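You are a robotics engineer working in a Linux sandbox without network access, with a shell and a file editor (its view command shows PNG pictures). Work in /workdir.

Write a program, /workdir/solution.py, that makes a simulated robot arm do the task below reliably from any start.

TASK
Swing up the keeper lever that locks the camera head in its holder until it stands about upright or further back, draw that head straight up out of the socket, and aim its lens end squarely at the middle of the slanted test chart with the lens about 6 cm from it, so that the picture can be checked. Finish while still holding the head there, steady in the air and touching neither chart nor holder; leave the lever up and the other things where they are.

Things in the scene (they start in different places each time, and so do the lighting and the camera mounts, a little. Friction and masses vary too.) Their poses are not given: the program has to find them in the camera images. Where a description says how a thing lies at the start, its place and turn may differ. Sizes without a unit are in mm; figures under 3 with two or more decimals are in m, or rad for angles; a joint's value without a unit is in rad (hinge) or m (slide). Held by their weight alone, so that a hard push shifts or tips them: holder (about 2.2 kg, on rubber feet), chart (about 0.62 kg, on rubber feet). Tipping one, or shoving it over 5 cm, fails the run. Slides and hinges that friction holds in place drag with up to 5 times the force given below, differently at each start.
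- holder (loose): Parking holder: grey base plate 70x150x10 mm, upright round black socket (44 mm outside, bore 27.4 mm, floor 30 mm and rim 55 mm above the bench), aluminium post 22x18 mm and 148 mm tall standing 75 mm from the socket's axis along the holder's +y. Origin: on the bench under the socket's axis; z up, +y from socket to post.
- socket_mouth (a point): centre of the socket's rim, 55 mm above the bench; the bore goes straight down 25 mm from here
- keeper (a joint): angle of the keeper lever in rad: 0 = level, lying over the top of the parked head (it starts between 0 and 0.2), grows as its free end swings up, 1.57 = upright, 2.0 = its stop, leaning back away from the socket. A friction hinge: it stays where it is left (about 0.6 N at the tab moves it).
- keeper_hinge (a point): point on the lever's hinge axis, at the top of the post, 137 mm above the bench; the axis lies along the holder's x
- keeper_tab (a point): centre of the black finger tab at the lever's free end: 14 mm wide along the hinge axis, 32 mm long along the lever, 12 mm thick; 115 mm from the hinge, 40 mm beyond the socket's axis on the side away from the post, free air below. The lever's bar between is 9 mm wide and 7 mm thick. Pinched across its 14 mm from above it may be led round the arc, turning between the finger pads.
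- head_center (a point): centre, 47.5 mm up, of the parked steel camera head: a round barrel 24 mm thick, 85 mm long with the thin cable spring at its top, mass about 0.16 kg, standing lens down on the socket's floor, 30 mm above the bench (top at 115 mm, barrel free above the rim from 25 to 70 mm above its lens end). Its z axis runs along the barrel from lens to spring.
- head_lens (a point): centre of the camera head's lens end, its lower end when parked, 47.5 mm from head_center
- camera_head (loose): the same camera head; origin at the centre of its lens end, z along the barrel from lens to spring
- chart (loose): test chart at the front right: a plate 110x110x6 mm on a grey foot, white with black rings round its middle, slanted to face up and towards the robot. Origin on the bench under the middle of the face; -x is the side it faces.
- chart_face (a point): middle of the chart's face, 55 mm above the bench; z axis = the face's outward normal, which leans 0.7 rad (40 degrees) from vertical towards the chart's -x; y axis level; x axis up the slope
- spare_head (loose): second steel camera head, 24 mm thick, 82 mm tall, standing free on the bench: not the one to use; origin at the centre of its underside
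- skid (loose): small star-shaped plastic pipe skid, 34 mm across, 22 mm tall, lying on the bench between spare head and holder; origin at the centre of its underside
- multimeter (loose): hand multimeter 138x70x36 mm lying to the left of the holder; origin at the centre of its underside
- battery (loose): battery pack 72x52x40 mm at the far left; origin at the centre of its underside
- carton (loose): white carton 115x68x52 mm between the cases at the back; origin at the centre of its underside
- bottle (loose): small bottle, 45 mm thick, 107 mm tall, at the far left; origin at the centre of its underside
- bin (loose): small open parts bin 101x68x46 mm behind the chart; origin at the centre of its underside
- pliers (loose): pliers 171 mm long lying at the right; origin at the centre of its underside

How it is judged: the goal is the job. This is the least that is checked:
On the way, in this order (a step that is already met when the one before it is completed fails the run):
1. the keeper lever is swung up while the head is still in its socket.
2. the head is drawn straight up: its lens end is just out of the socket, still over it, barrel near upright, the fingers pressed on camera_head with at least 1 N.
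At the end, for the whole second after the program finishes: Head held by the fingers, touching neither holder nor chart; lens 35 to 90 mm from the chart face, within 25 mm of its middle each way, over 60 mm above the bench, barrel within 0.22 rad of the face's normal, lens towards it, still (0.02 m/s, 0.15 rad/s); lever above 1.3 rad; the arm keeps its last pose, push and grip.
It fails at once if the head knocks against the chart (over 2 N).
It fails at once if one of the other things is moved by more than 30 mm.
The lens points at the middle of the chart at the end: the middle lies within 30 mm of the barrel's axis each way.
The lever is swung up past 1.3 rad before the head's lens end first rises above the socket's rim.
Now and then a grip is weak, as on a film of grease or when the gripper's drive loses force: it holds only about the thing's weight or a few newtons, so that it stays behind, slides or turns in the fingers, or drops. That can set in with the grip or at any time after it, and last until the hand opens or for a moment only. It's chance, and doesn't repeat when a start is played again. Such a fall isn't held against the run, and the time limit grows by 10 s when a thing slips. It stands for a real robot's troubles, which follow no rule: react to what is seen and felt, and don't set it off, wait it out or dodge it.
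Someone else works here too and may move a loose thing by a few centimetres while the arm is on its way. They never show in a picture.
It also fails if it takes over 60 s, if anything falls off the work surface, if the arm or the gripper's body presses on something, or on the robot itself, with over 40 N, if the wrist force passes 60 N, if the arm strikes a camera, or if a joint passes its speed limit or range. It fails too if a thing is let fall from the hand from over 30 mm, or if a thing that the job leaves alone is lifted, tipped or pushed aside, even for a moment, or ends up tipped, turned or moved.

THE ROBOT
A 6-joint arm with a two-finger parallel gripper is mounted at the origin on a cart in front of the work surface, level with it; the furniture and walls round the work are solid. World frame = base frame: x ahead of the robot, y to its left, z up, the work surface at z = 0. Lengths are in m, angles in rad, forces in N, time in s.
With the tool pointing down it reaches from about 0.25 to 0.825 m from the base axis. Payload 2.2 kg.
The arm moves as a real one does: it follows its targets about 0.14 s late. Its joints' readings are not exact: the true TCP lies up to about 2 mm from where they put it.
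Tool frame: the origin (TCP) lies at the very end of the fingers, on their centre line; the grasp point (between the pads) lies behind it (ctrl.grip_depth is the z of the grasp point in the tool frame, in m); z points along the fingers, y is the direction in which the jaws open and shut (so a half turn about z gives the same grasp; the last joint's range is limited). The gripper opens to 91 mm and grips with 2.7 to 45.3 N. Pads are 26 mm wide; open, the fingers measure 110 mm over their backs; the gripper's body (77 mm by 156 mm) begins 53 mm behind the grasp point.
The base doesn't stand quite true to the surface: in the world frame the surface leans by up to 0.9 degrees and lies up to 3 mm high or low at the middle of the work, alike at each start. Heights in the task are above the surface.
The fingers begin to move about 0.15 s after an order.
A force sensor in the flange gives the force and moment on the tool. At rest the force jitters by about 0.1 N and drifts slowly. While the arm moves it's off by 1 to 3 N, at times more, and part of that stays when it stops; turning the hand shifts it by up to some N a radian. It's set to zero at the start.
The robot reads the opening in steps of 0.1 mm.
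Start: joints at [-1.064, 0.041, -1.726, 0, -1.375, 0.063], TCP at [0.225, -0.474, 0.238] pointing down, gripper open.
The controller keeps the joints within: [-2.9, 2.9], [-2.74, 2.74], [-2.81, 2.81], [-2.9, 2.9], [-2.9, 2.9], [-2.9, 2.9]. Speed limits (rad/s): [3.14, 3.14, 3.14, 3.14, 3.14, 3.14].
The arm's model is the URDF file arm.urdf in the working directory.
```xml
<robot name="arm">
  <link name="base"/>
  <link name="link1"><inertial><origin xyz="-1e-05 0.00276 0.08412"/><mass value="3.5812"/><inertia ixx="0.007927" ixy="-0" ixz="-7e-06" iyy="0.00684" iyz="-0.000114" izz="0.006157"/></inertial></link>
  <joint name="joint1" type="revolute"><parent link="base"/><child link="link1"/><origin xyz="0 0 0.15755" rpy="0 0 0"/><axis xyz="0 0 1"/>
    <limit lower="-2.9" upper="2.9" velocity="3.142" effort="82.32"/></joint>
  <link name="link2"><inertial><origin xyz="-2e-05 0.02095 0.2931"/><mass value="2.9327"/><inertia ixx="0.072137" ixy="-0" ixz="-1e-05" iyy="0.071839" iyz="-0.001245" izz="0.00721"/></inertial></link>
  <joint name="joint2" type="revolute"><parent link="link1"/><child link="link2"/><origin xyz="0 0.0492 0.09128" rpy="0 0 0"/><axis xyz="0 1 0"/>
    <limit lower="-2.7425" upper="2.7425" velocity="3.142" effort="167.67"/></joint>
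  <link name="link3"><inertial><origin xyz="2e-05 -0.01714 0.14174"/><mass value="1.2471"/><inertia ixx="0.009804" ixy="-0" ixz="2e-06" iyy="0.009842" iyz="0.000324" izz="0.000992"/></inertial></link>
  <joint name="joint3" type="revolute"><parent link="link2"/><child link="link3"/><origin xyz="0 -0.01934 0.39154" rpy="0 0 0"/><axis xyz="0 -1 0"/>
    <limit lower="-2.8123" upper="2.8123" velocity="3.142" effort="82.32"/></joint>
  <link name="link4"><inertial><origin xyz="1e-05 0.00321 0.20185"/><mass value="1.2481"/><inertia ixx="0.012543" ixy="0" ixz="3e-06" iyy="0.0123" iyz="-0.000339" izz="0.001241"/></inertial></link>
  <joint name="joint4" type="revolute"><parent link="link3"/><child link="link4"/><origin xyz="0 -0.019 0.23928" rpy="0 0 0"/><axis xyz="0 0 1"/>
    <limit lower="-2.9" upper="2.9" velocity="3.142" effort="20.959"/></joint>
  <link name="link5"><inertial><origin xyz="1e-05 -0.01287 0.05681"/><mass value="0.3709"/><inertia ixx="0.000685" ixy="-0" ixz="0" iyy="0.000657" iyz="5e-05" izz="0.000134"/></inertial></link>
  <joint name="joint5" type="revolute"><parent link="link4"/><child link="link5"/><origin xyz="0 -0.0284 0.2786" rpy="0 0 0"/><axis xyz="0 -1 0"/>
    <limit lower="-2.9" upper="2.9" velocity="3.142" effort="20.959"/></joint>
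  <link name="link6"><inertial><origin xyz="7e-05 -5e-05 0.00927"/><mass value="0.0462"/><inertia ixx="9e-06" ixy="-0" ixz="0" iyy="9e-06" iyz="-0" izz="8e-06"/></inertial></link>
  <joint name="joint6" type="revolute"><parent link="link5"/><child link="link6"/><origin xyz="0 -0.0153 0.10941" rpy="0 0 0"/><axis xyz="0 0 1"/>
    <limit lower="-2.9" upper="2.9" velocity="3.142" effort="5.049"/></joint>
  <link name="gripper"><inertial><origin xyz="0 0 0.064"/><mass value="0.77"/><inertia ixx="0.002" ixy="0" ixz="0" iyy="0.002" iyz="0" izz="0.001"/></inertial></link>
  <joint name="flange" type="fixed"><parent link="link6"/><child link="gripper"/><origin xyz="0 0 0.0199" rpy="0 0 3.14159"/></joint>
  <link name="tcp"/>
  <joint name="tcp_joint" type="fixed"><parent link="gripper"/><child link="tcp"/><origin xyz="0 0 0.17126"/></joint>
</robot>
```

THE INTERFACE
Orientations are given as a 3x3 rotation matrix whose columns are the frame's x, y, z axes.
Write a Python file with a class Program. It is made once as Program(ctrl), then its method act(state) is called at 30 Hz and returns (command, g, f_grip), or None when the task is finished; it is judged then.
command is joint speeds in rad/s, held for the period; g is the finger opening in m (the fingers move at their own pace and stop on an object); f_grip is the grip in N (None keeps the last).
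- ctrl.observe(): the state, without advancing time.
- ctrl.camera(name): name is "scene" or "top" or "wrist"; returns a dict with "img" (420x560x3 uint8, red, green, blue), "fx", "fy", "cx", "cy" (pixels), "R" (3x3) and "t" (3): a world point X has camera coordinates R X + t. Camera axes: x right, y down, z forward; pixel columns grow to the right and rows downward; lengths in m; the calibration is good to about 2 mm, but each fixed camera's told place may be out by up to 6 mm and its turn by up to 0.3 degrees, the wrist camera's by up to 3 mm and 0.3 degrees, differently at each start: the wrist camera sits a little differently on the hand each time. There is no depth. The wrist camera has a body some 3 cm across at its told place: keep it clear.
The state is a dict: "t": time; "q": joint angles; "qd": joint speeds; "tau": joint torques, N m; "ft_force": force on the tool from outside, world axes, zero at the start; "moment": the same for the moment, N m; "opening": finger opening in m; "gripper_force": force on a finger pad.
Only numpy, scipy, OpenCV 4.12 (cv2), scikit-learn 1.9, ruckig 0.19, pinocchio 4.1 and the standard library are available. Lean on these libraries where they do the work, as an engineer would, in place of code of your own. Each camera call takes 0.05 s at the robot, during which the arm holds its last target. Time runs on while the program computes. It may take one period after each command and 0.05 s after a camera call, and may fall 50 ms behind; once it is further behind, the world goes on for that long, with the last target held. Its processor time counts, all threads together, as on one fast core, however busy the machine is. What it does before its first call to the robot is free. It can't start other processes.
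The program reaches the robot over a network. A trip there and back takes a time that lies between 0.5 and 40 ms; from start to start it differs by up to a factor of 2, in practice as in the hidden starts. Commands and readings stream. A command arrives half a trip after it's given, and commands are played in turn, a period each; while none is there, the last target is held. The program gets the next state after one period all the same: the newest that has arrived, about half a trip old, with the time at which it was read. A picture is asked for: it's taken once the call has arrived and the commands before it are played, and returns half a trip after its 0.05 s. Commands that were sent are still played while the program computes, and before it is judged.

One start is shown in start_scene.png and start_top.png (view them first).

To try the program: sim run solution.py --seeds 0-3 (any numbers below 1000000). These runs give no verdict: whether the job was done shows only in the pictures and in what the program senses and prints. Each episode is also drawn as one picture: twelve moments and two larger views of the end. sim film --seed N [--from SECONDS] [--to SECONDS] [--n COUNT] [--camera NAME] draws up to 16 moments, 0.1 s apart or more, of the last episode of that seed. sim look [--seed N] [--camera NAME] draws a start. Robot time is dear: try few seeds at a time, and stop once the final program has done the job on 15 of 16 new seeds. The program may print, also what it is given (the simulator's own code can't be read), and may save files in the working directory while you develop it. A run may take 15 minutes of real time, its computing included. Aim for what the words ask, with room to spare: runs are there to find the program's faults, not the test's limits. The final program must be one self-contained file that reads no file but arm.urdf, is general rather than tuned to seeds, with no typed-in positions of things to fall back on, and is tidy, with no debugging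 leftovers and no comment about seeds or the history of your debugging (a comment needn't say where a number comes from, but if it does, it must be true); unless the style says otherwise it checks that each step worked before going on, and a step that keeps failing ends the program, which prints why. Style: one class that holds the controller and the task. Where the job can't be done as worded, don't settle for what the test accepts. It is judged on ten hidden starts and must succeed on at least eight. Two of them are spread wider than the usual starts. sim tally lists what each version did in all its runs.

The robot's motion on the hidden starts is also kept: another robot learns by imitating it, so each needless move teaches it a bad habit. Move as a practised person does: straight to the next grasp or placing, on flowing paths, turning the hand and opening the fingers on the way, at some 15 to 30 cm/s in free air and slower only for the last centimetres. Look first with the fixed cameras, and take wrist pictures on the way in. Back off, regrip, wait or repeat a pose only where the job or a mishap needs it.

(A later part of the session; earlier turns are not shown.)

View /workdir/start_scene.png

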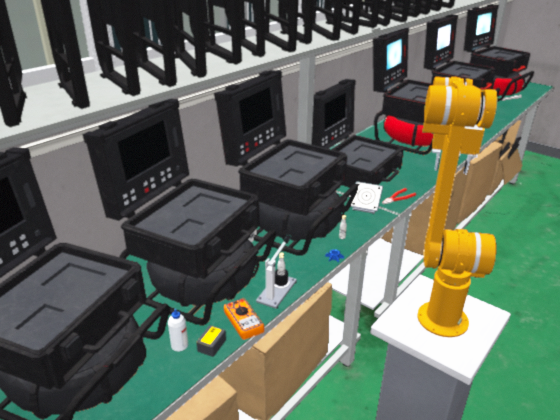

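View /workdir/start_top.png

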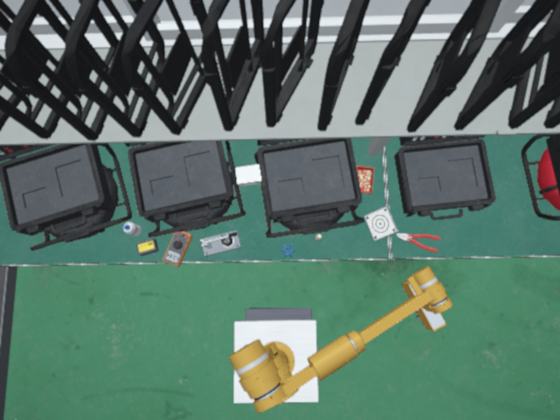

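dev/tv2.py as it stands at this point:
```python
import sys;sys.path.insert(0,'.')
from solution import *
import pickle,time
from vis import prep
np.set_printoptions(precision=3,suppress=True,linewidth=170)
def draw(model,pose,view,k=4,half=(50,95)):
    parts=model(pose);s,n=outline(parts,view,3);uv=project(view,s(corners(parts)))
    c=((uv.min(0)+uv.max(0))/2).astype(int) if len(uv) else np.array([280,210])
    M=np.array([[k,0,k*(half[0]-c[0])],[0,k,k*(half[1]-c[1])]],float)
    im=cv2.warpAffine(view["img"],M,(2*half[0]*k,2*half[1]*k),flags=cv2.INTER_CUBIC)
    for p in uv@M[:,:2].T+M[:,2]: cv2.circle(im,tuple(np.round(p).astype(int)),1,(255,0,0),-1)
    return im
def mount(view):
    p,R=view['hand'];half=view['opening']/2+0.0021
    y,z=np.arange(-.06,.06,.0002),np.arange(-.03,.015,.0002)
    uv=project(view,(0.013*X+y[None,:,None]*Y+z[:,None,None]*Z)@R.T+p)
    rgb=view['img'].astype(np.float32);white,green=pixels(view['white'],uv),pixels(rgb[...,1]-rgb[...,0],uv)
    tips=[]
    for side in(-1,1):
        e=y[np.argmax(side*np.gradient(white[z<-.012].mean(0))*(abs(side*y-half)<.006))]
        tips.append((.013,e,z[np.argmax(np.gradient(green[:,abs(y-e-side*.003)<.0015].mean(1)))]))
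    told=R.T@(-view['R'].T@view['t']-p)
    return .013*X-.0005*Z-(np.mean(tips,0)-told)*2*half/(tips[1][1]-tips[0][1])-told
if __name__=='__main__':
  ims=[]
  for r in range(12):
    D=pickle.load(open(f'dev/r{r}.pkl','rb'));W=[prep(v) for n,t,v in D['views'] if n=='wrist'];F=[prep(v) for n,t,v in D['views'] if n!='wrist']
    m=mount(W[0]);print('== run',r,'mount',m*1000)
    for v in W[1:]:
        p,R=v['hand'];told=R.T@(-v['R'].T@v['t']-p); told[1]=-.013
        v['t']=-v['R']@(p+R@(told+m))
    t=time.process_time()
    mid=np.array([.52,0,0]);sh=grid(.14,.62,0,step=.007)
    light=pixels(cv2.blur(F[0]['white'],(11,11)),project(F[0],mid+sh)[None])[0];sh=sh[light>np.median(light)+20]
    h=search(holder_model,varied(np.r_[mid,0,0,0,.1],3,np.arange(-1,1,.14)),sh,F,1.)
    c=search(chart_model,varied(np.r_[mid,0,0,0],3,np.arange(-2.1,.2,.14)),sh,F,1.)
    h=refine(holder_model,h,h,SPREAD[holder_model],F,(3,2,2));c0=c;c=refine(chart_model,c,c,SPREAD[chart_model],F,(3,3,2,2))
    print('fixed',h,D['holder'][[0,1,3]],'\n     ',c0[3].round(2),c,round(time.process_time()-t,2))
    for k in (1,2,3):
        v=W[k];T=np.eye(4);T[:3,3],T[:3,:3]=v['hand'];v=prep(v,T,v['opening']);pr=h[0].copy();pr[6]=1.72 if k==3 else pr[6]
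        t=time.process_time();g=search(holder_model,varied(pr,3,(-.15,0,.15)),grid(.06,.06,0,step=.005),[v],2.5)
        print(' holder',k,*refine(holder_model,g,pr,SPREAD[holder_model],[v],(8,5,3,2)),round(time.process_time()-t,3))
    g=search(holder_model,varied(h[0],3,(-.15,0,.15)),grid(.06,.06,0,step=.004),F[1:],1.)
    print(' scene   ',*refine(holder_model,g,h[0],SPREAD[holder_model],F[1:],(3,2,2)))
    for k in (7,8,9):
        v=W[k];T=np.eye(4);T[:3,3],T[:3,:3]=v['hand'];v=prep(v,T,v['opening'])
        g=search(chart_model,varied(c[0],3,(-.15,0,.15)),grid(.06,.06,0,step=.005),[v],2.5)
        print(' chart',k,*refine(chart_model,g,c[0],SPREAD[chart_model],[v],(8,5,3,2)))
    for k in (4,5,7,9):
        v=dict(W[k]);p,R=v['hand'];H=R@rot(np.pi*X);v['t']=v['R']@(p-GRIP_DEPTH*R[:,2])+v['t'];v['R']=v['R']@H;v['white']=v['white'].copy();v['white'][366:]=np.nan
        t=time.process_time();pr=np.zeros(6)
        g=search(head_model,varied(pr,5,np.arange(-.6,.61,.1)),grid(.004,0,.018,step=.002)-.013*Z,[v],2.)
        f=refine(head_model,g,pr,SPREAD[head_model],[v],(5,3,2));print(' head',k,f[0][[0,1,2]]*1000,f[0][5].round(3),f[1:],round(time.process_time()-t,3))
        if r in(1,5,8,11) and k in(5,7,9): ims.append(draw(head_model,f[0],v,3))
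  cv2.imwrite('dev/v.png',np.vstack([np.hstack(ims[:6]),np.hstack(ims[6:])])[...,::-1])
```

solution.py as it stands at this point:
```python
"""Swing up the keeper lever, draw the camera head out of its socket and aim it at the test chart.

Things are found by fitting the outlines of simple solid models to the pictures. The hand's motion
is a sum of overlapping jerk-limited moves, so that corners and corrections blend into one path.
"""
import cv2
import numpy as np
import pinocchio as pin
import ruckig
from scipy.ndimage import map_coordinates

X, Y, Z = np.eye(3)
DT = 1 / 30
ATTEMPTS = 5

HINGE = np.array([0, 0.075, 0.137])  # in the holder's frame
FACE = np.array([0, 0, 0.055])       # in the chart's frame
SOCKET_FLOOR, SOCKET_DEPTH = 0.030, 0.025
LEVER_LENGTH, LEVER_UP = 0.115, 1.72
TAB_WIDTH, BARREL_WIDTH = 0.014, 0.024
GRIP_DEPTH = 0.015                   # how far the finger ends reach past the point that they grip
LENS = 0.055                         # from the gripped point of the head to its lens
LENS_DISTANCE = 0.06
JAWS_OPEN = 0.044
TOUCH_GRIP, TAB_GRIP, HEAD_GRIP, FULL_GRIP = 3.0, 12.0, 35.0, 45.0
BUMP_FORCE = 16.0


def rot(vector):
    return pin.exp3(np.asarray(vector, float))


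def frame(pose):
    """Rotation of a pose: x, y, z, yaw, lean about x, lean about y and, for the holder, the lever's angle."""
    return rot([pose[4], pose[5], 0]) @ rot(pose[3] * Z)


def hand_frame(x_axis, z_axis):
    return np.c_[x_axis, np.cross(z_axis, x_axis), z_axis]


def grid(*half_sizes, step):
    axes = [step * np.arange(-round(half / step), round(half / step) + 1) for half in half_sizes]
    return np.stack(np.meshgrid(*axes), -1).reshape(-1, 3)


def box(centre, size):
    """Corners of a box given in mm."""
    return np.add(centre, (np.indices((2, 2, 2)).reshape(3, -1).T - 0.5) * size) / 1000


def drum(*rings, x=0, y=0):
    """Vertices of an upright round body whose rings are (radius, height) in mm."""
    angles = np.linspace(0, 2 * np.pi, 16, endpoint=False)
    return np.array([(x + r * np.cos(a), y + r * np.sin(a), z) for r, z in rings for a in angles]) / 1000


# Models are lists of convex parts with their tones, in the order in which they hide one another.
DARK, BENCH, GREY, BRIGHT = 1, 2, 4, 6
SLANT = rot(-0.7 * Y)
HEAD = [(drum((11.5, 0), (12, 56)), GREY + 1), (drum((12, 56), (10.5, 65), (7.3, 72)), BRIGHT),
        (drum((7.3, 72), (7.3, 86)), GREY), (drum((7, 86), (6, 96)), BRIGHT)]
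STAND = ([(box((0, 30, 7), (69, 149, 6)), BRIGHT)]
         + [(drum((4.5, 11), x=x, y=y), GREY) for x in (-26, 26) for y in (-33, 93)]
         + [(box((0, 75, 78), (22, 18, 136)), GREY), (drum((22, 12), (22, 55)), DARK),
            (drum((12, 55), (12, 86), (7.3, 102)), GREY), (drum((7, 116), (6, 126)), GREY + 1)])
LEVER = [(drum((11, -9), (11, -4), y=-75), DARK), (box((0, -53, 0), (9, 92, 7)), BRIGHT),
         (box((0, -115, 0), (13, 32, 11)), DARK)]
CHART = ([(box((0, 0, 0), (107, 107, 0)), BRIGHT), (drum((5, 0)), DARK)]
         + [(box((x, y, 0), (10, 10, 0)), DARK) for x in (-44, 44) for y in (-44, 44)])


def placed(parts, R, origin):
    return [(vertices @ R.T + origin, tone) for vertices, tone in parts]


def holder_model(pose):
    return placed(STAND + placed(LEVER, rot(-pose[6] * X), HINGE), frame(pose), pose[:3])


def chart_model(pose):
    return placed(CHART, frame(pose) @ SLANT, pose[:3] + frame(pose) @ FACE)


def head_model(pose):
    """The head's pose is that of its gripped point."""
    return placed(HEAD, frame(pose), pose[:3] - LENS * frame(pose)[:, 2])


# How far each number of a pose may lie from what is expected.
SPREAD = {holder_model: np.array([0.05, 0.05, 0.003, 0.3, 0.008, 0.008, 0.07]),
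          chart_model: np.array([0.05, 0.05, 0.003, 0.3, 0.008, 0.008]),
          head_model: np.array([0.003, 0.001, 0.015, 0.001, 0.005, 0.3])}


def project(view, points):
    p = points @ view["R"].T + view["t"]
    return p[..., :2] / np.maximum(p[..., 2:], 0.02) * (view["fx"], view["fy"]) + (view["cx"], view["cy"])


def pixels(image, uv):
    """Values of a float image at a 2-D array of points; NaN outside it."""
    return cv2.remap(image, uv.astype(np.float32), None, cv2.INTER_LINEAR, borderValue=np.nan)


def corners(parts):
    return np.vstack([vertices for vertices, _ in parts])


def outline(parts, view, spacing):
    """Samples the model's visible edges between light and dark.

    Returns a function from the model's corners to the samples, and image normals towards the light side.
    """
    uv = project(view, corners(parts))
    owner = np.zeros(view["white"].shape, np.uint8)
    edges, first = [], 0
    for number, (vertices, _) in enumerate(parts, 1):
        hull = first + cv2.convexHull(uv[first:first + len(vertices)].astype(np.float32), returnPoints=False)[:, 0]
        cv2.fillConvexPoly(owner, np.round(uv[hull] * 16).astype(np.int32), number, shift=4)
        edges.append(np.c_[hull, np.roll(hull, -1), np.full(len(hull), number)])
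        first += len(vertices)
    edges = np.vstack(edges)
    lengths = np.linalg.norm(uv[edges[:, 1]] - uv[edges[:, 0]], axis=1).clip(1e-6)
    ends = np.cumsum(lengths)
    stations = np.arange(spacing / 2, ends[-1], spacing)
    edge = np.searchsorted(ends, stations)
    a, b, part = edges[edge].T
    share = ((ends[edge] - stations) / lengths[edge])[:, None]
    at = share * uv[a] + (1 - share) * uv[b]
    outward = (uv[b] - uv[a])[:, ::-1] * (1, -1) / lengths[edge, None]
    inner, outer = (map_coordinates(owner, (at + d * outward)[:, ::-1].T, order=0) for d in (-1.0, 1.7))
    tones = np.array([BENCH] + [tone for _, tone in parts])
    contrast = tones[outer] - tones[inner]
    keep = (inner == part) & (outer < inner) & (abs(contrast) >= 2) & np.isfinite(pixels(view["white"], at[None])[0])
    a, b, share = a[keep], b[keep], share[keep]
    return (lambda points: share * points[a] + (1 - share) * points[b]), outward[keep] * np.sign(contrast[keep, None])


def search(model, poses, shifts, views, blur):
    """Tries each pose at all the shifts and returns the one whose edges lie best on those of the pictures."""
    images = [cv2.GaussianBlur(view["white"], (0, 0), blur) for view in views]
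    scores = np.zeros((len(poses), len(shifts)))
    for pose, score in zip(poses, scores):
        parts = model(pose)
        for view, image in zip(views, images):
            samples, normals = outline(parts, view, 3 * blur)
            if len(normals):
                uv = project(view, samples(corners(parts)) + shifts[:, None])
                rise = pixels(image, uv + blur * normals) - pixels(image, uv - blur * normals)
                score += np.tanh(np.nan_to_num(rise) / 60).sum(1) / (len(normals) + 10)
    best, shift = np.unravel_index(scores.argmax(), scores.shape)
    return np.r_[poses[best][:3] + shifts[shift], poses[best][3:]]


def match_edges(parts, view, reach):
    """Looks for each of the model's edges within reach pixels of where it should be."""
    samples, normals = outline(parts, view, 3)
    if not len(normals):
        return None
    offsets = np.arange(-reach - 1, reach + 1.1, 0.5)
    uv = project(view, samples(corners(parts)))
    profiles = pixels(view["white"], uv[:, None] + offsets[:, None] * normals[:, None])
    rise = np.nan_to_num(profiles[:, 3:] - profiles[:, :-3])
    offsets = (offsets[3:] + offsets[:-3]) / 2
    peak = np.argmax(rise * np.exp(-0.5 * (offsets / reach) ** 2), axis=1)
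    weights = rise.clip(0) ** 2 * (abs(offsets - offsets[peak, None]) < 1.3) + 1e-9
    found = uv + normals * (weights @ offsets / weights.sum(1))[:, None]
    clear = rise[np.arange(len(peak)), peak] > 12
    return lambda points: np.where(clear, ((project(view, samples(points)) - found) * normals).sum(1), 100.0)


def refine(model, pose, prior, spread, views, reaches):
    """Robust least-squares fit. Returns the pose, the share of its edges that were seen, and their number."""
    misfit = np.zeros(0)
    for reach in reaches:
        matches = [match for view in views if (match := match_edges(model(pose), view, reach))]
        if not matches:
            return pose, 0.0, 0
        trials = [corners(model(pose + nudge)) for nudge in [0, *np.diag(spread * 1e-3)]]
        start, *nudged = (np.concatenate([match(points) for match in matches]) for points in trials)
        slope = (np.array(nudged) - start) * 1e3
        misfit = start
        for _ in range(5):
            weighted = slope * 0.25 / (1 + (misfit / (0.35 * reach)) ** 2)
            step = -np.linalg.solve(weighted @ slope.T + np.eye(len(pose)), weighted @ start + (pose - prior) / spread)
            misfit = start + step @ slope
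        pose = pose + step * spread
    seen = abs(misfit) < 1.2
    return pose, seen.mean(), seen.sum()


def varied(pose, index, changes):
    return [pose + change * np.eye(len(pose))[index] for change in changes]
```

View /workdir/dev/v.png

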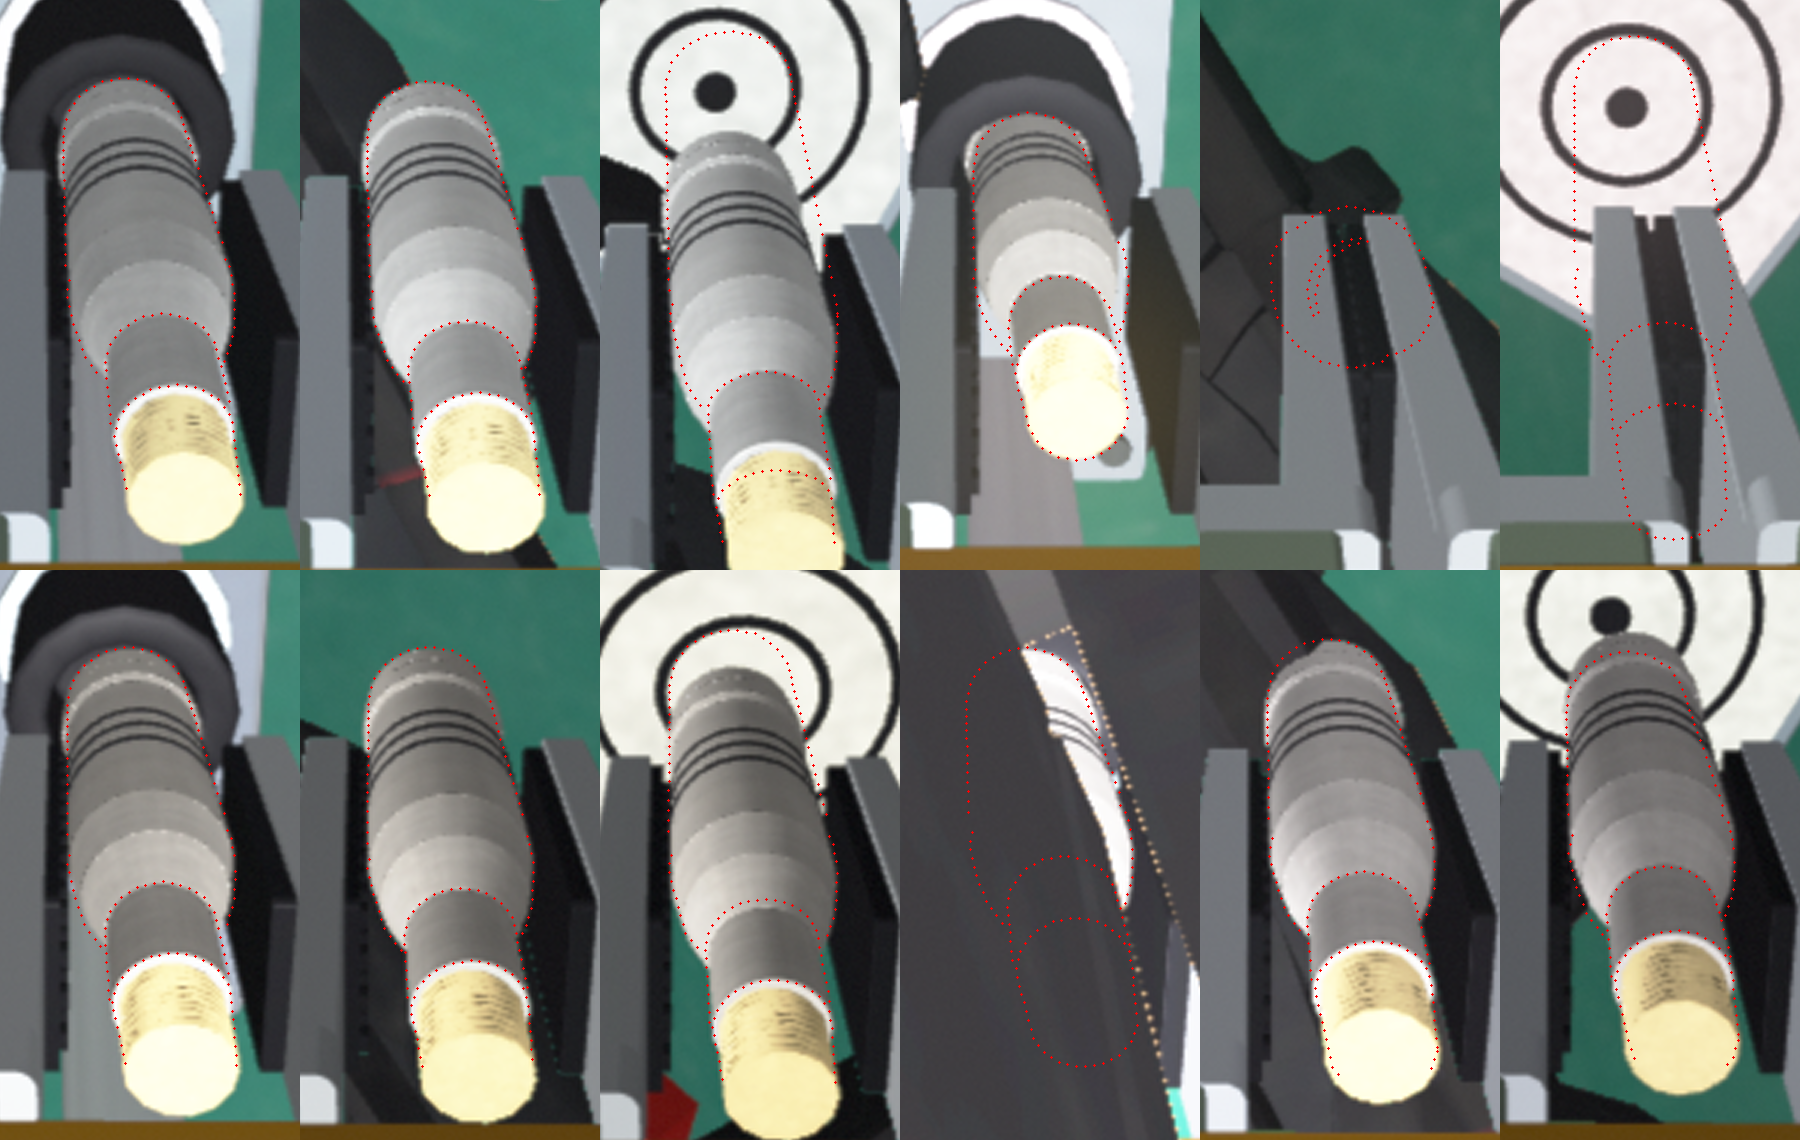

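```bash
cd /workdir; python3 - <<'E'
s=open('solution.py').read()
s=s.replace('''HEAD = [(drum((11.5, 0), (12, 56)), GREY + 1), (drum((12, 56), (10.5, 65), (7.3, 72)), BRIGHT),
        (drum((7.3, 72), (7.3, 86)), GREY), (drum((7, 86), (6, 96)), BRIGHT)]
''','''HEAD = [(drum((11.5, 0), (12, 56)), GREY + 1), (drum((12, 56), (10.5, 65), (7.3, 72)), BRIGHT),
        (drum((7.3, 72), (7.3, 86)), GREY), (drum((7, 86), (6, 96)), BRIGHT)]
GROOVES = [(drum((12, z + above), (12, 56)), tone) for z in (29.5, 34.5, 39.5)
           for above, tone in ((-1, DARK), (1, GREY + 1))]
''')
s=s.replace('''CHART = ([(box((0, 0, 0), (107, 107, 0)), BRIGHT), (drum((5, 0)), DARK)]
''','''CHART = ([(box((0, 0, -1), (110, 110, 2)), GREY), (box((0, 0, 0), (105, 105, 0)), BRIGHT),
          (drum((37.5, 0)), DARK), (drum((34.7, 0)), BRIGHT), (drum((5, 0)), DARK)]
''')
s=s.replace('''

# How far each''','''

def held_model(pose):
    """The head without its lens end, whose outline is lost in front of the chart."""
    return placed(GROOVES + HEAD[1:], frame(pose), pose[:3] - LENS * frame(pose)[:, 2])


# How far each''').replace("          head_model: np","          held_model: np").replace("16, endpoint","24, endpoint")
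open('solution.py','w').write(s)
E
sed -i 's/head_model/held_model/g; s/step=.002)-.013\*Z,\[v\],2.)/step=.001)-.013*Z,[v],1.3)/; s/np.arange(-.6,.61,.1)),grid(.004/np.arange(-.6,.61,.075)),grid(.005/; s/(5,3,2));print(. head/(3,2,2));print('"'"' head/' dev/tv2.py
python3 dev/tv2.py | sed 's/np.float64//g;s/np.int64//g' | sed -E 's/(0\.[0-9]{2})[0-9]{6,}/\1/g' | grep -v -e holder -e scene -e fixed
```

View /workdir/dev/v.png

```text
== run 0 mount [0.352 1.444 0.472]
      -1.26 (array([ 0.459, -0.342,  0.002, -1.146,  0.   ,  0.   ]), (0.94), (79)) 0.53
 chart 7 [ 0.461 -0.354  0.    -1.154 -0.     0.   ] 0.94 198
 chart 8 [ 0.466 -0.357 -0.007 -1.151 -0.001  0.   ] 0.72 410
 chart 9 [ 0.465 -0.353 -0.004 -1.153  0.001  0.001] 0.71 409
 head 4 [  1.277   0.054 -17.699] 0.123 ((0.06), (9)) 0.064
 head 5 [ 0.048 -0.077 -2.406] 0.351 ((0.11), (10)) 0.065
 head 7 [-2.101 -0.524 -6.603] -0.017 ((0.94), (157)) 0.063
 head 9 [-2.057 -0.499 -6.421] -0.017 ((0.91), (146)) 0.069
== run 1 mount [ 0.813 -1.36   0.936]
      -1.12 (array([ 0.504, -0.355, -0.002, -1.062,  0.   ,  0.   ]), (0.49), (41)) 0.5
 chart 7 [ 0.515 -0.355 -0.003 -1.015  0.001 -0.001] 0.60 247
 chart 8 [ 0.516 -0.353 -0.004 -1.015  0.    -0.002] 0.66 370
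 chart 9 [ 0.516 -0.351 -0.004 -1.011 -0.001  0.   ] 0.64 369
 head 4 [-1.178 -0.691 -4.406] -0.024 ((0.90), (147)) 0.063
 head 5 [-1.599 -0.76  -1.477] 0.048 ((0.70), (102)) 0.061
 head 7 [-1.779 -0.84  -5.647] -0.023 ((0.96), (156)) 0.063
 head 9 [-1.575 -0.834 -5.196] -0.021 ((0.91), (154)) 0.065
== run 2 mount [-2.576 -1.174 -1.288]
      -1.26 (array([ 0.541, -0.421,  0.001, -1.205,  0.   ,  0.   ]), (0.58), (48)) 0.46
 chart 7 [ 0.541 -0.428 -0.006 -1.203 -0.    -0.   ] 0.68 280
 chart 8 [ 0.542 -0.427 -0.007 -1.204  0.    -0.   ] 0.73 396
 chart 9 [ 0.543 -0.423 -0.005 -1.204  0.001  0.001] 0.67 374
 head 4 [-4.253 -0.325 -1.554] -0.005 ((0.55), (91)) 0.061
 head 5 [-4.349 -0.073  2.925] 0.103 ((0.45), (64)) 0.058
 head 7 [-6.155 -0.685 -4.806] -0.018 ((0.64), (110)) 0.061
 head 9 [-5.999 -0.734 -4.578] -0.02 ((0.94), (161)) 0.06
== run 3 mount [-0.848 -0.539  1.273]
      -1.26 (array([ 0.465, -0.403,  0.003, -1.289,  0.   ,  0.   ]), (0.7125), (57)) 0.43
 chart 7 [ 0.451 -0.379 -0.006 -1.306 -0.001 -0.001] 0.84 341
 chart 8 [ 0.452 -0.377 -0.006 -1.306 -0.002  0.   ] 0.79 452
 chart 9 [ 0.453 -0.376 -0.004 -1.304 -0.001 -0.   ] 0.71 415
 head 4 [-4.123 -0.205 -0.98 ] 0.105 ((0.35), (51)) 0.059
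 head 5 [-3.555 -0.233 -0.519] 0.109 ((0.43), (61)) 0.065
 head 7 [-1.853 -0.141 -7.474] -0.023 ((0.98), (157)) 0.066
 head 9 [-3.425 -0.732 -5.788] -0.015 ((0.95), (158)) 0.068
== run 4 mount [ 1.594 -0.799 -0.356]
      -1.26 (array([ 0.54 , -0.445, -0.001, -1.232,  0.   , -0.   ]), (0.6), (45)) 0.51
 chart 7 [ 0.541 -0.452 -0.005 -1.246 -0.     0.001] 0.86 395
 chart 8 [ 0.543 -0.45  -0.005 -1.244 -0.002  0.002] 0.80 435
 chart 9 [ 0.559 -0.457 -0.004 -1.24  -0.001  0.002] 0.67 376
 head 4 [ 0.141 -0.735 -1.989] -0.021 ((0.86), (142)) 0.071
 head 5 [-0.321 -0.798 -0.184] 0.046 ((0.74), (110)) 0.07
 head 7 [-0.647 -0.909 -3.484] -0.03 ((0.97), (165)) 0.07
 head 9 [-0.476 -0.898 -3.113] -0.027 ((0.95), (153)) 0.068
== run 5 mount [-1.142 -0.483 -2.247]
      -0.98 (array([ 0.522, -0.422, -0.   , -0.975, -0.   ,  0.   ]), (0.71), (59)) 0.57
 chart 7 [ 0.535 -0.433 -0.006 -0.962  0.    -0.   ] 0.79 354
 chart 8 [ 0.535 -0.431 -0.005 -0.968 -0.001  0.   ] 0.78 423
 chart 9 [ 0.536 -0.427 -0.004 -0.966 -0.     0.002] 0.80 447
 head 4 [-3.278 -0.505 -1.655] -0.018 ((0.89), (150)) 0.07
 head 5 [ -2.313  -0.22  -14.545] 0.112 ((0.69), (78)) 0.064
 head 7 [  1.517  -0.442 -13.431] 0.541 ((0.17), (13)) 0.064
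 head 9 [ 4.021 -0.909  2.022] -0.514 ((0.18), (38)) 0.07
== run 6 mount [-0.552 -1.389  1.646]
      -1.4 (array([ 0.473, -0.46 ,  0.001, -1.392,  0.   , -0.   ]), (0.68), (52)) 0.45
 chart 7 [ 0.473 -0.464 -0.005 -1.393 -0.    -0.   ] 0.79 377
 chart 8 [ 0.473 -0.462 -0.006 -1.393 -0.    -0.   ] 0.77 423
 chart 9 [ 0.474 -0.459 -0.004 -1.392 -0.001 -0.   ] 0.67 385
 head 4 [-3.008 -0.69  -6.239] -0.022 ((0.90), (149)) 0.062
 head 5 [-3.458 -0.695 -4.428] 0.045 ((0.72), (109)) 0.062
 head 7 [-3.551 -0.787 -7.245] -0.022 ((0.96), (157)) 0.063
 head 9 [-3.338 -0.78  -6.775] -0.02 ((0.94), (156)) 0.065
== run 7 mount [-0.7    0.324  0.964]
      -1.26 (array([ 0.497, -0.445, -0.   , -1.261,  0.   ,  0.   ]), (0.8125), (65)) 0.51
 chart 7 [ 0.502 -0.448 -0.007 -1.281  0.     0.001] 0.84 339
 chart 8 [ 0.503 -0.446 -0.006 -1.282 -0.     0.002] 0.83 459
 chart 9 [ 0.503 -0.444 -0.004 -1.281 -0.     0.002] 0.71 413
 head 4 [-2.49  -0.525 -4.692] -0.017 ((0.87), (142)) 0.058
 head 5 [-2.458 -0.432 -1.945] 0.055 ((0.68), (104)) 0.062
 head 7 [-3.402 -0.714 -6.366] -0.025 ((0.95), (161)) 0.063
 head 9 [-2.974 -0.643 -5.522] -0.021 ((0.93), (155)) 0.063
== run 8 mount [0.2   0.566 0.285]
      -1.26 (array([ 0.469, -0.429,  0.001, -1.308,  0.   , -0.   ]), (0.69), (57)) 0.51
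 chart 7 [ 0.473 -0.429 -0.004 -1.35  -0.001  0.002] 0.88 395
 chart 8 [ 0.475 -0.426 -0.004 -1.346 -0.001  0.004] 0.83 444
 chart 9 [ 0.484 -0.411 -0.002 -1.344  0.     0.003] 0.67 345
 head 4 [-1.499 -0.516 -3.442] -0.018 ((0.89), (149)) 0.061
 head 5 [-1.834 -0.552 -0.322] 0.054 ((0.68), (106)) 0.062
 head 7 [-2.174 -0.626 -4.705] -0.025 ((0.95), (157)) 0.068
 head 9 [-2.055 -0.623 -4.428] -0.024 ((0.94), (155)) 0.062
== run 9 mount [-0.7   -1.656  0.964]
      -0.98 (array([ 0.463, -0.345, -0.001, -1.037,  0.   ,  0.   ]), (0.86), (68)) 0.5
 chart 7 [ 0.461 -0.352 -0.004 -1.037  0.    -0.   ] 0.93 322
 chart 8 [ 0.463 -0.351 -0.005 -1.04  -0.     0.002] 0.84 483
 chart 9 [ 0.444 -0.358 -0.004 -1.04  -0.     0.002] 0.76 481
 head 4 [-4.167 -0.753 -5.293] -0.034 ((0.90), (150)) 0.067
 head 5 [-4.011 -0.656 -2.336] 0.05 ((0.68), (107)) 0.07
 head 7 [-4.253 -0.792 -5.495] -0.03 ((0.96), (163)) 0.071
 head 9 [-4.303 -0.804 -5.475] -0.03 ((0.93), (153)) 0.073
== run 10 mount [ 1.123  1.422 -1.324]
      -1.26 (array([ 0.496, -0.45 ,  0.002, -1.234,  0.   , -0.   ]), (0.96), (75)) 0.39
 chart 7 [ 0.5   -0.458 -0.005 -1.225  0.     0.   ] 0.83 309
 chart 8 [ 0.502 -0.456 -0.006 -1.225 -0.001  0.001] 0.83 455
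 chart 9 [ 0.502 -0.453 -0.003 -1.226 -0.001  0.002] 0.72 416
 head 4 [-1.922 -0.455 -3.774] -0.013 ((0.77), (129)) 0.063
 head 5 [ 1.297 -0.217 -9.324] 0.463 ((0.37), (31)) 0.063
 head 7 [-2.692 -0.6   -5.182] -0.018 ((0.97), (160)) 0.061
 head 9 [-2.498 -0.6   -4.774] -0.016 ((0.94375), (151)) 0.061
== run 11 mount [ 1.911 -1.269 -1.414]
      -1.26 (array([ 0.491, -0.371,  0.002, -1.111,  0.   ,  0.   ]), (0.75), (62)) 0.46
 chart 7 [ 0.497 -0.375 -0.003 -1.072 -0.    -0.001] 0.47 170
 chart 8 [ 0.5   -0.375 -0.005 -1.111 -0.     0.001] 0.60 334
 chart 9 [ 0.502 -0.37  -0.004 -1.103 -0.001  0.002] 0.71 402
 head 4 [  3.754  -0.873 -12.615] 0.449 ((0.18), (14)) 0.059
 head 5 [  3.754  -0.901 -10.982] 0.338 ((0.20), (19)) 0.063
 head 7 [ 1.842 -0.813 -4.616] -0.026 ((0.93), (152)) 0.062
 head 9 [ 0.804 -0.767 -3.628] 0.029 ((0.68), (106)) 0.06
```

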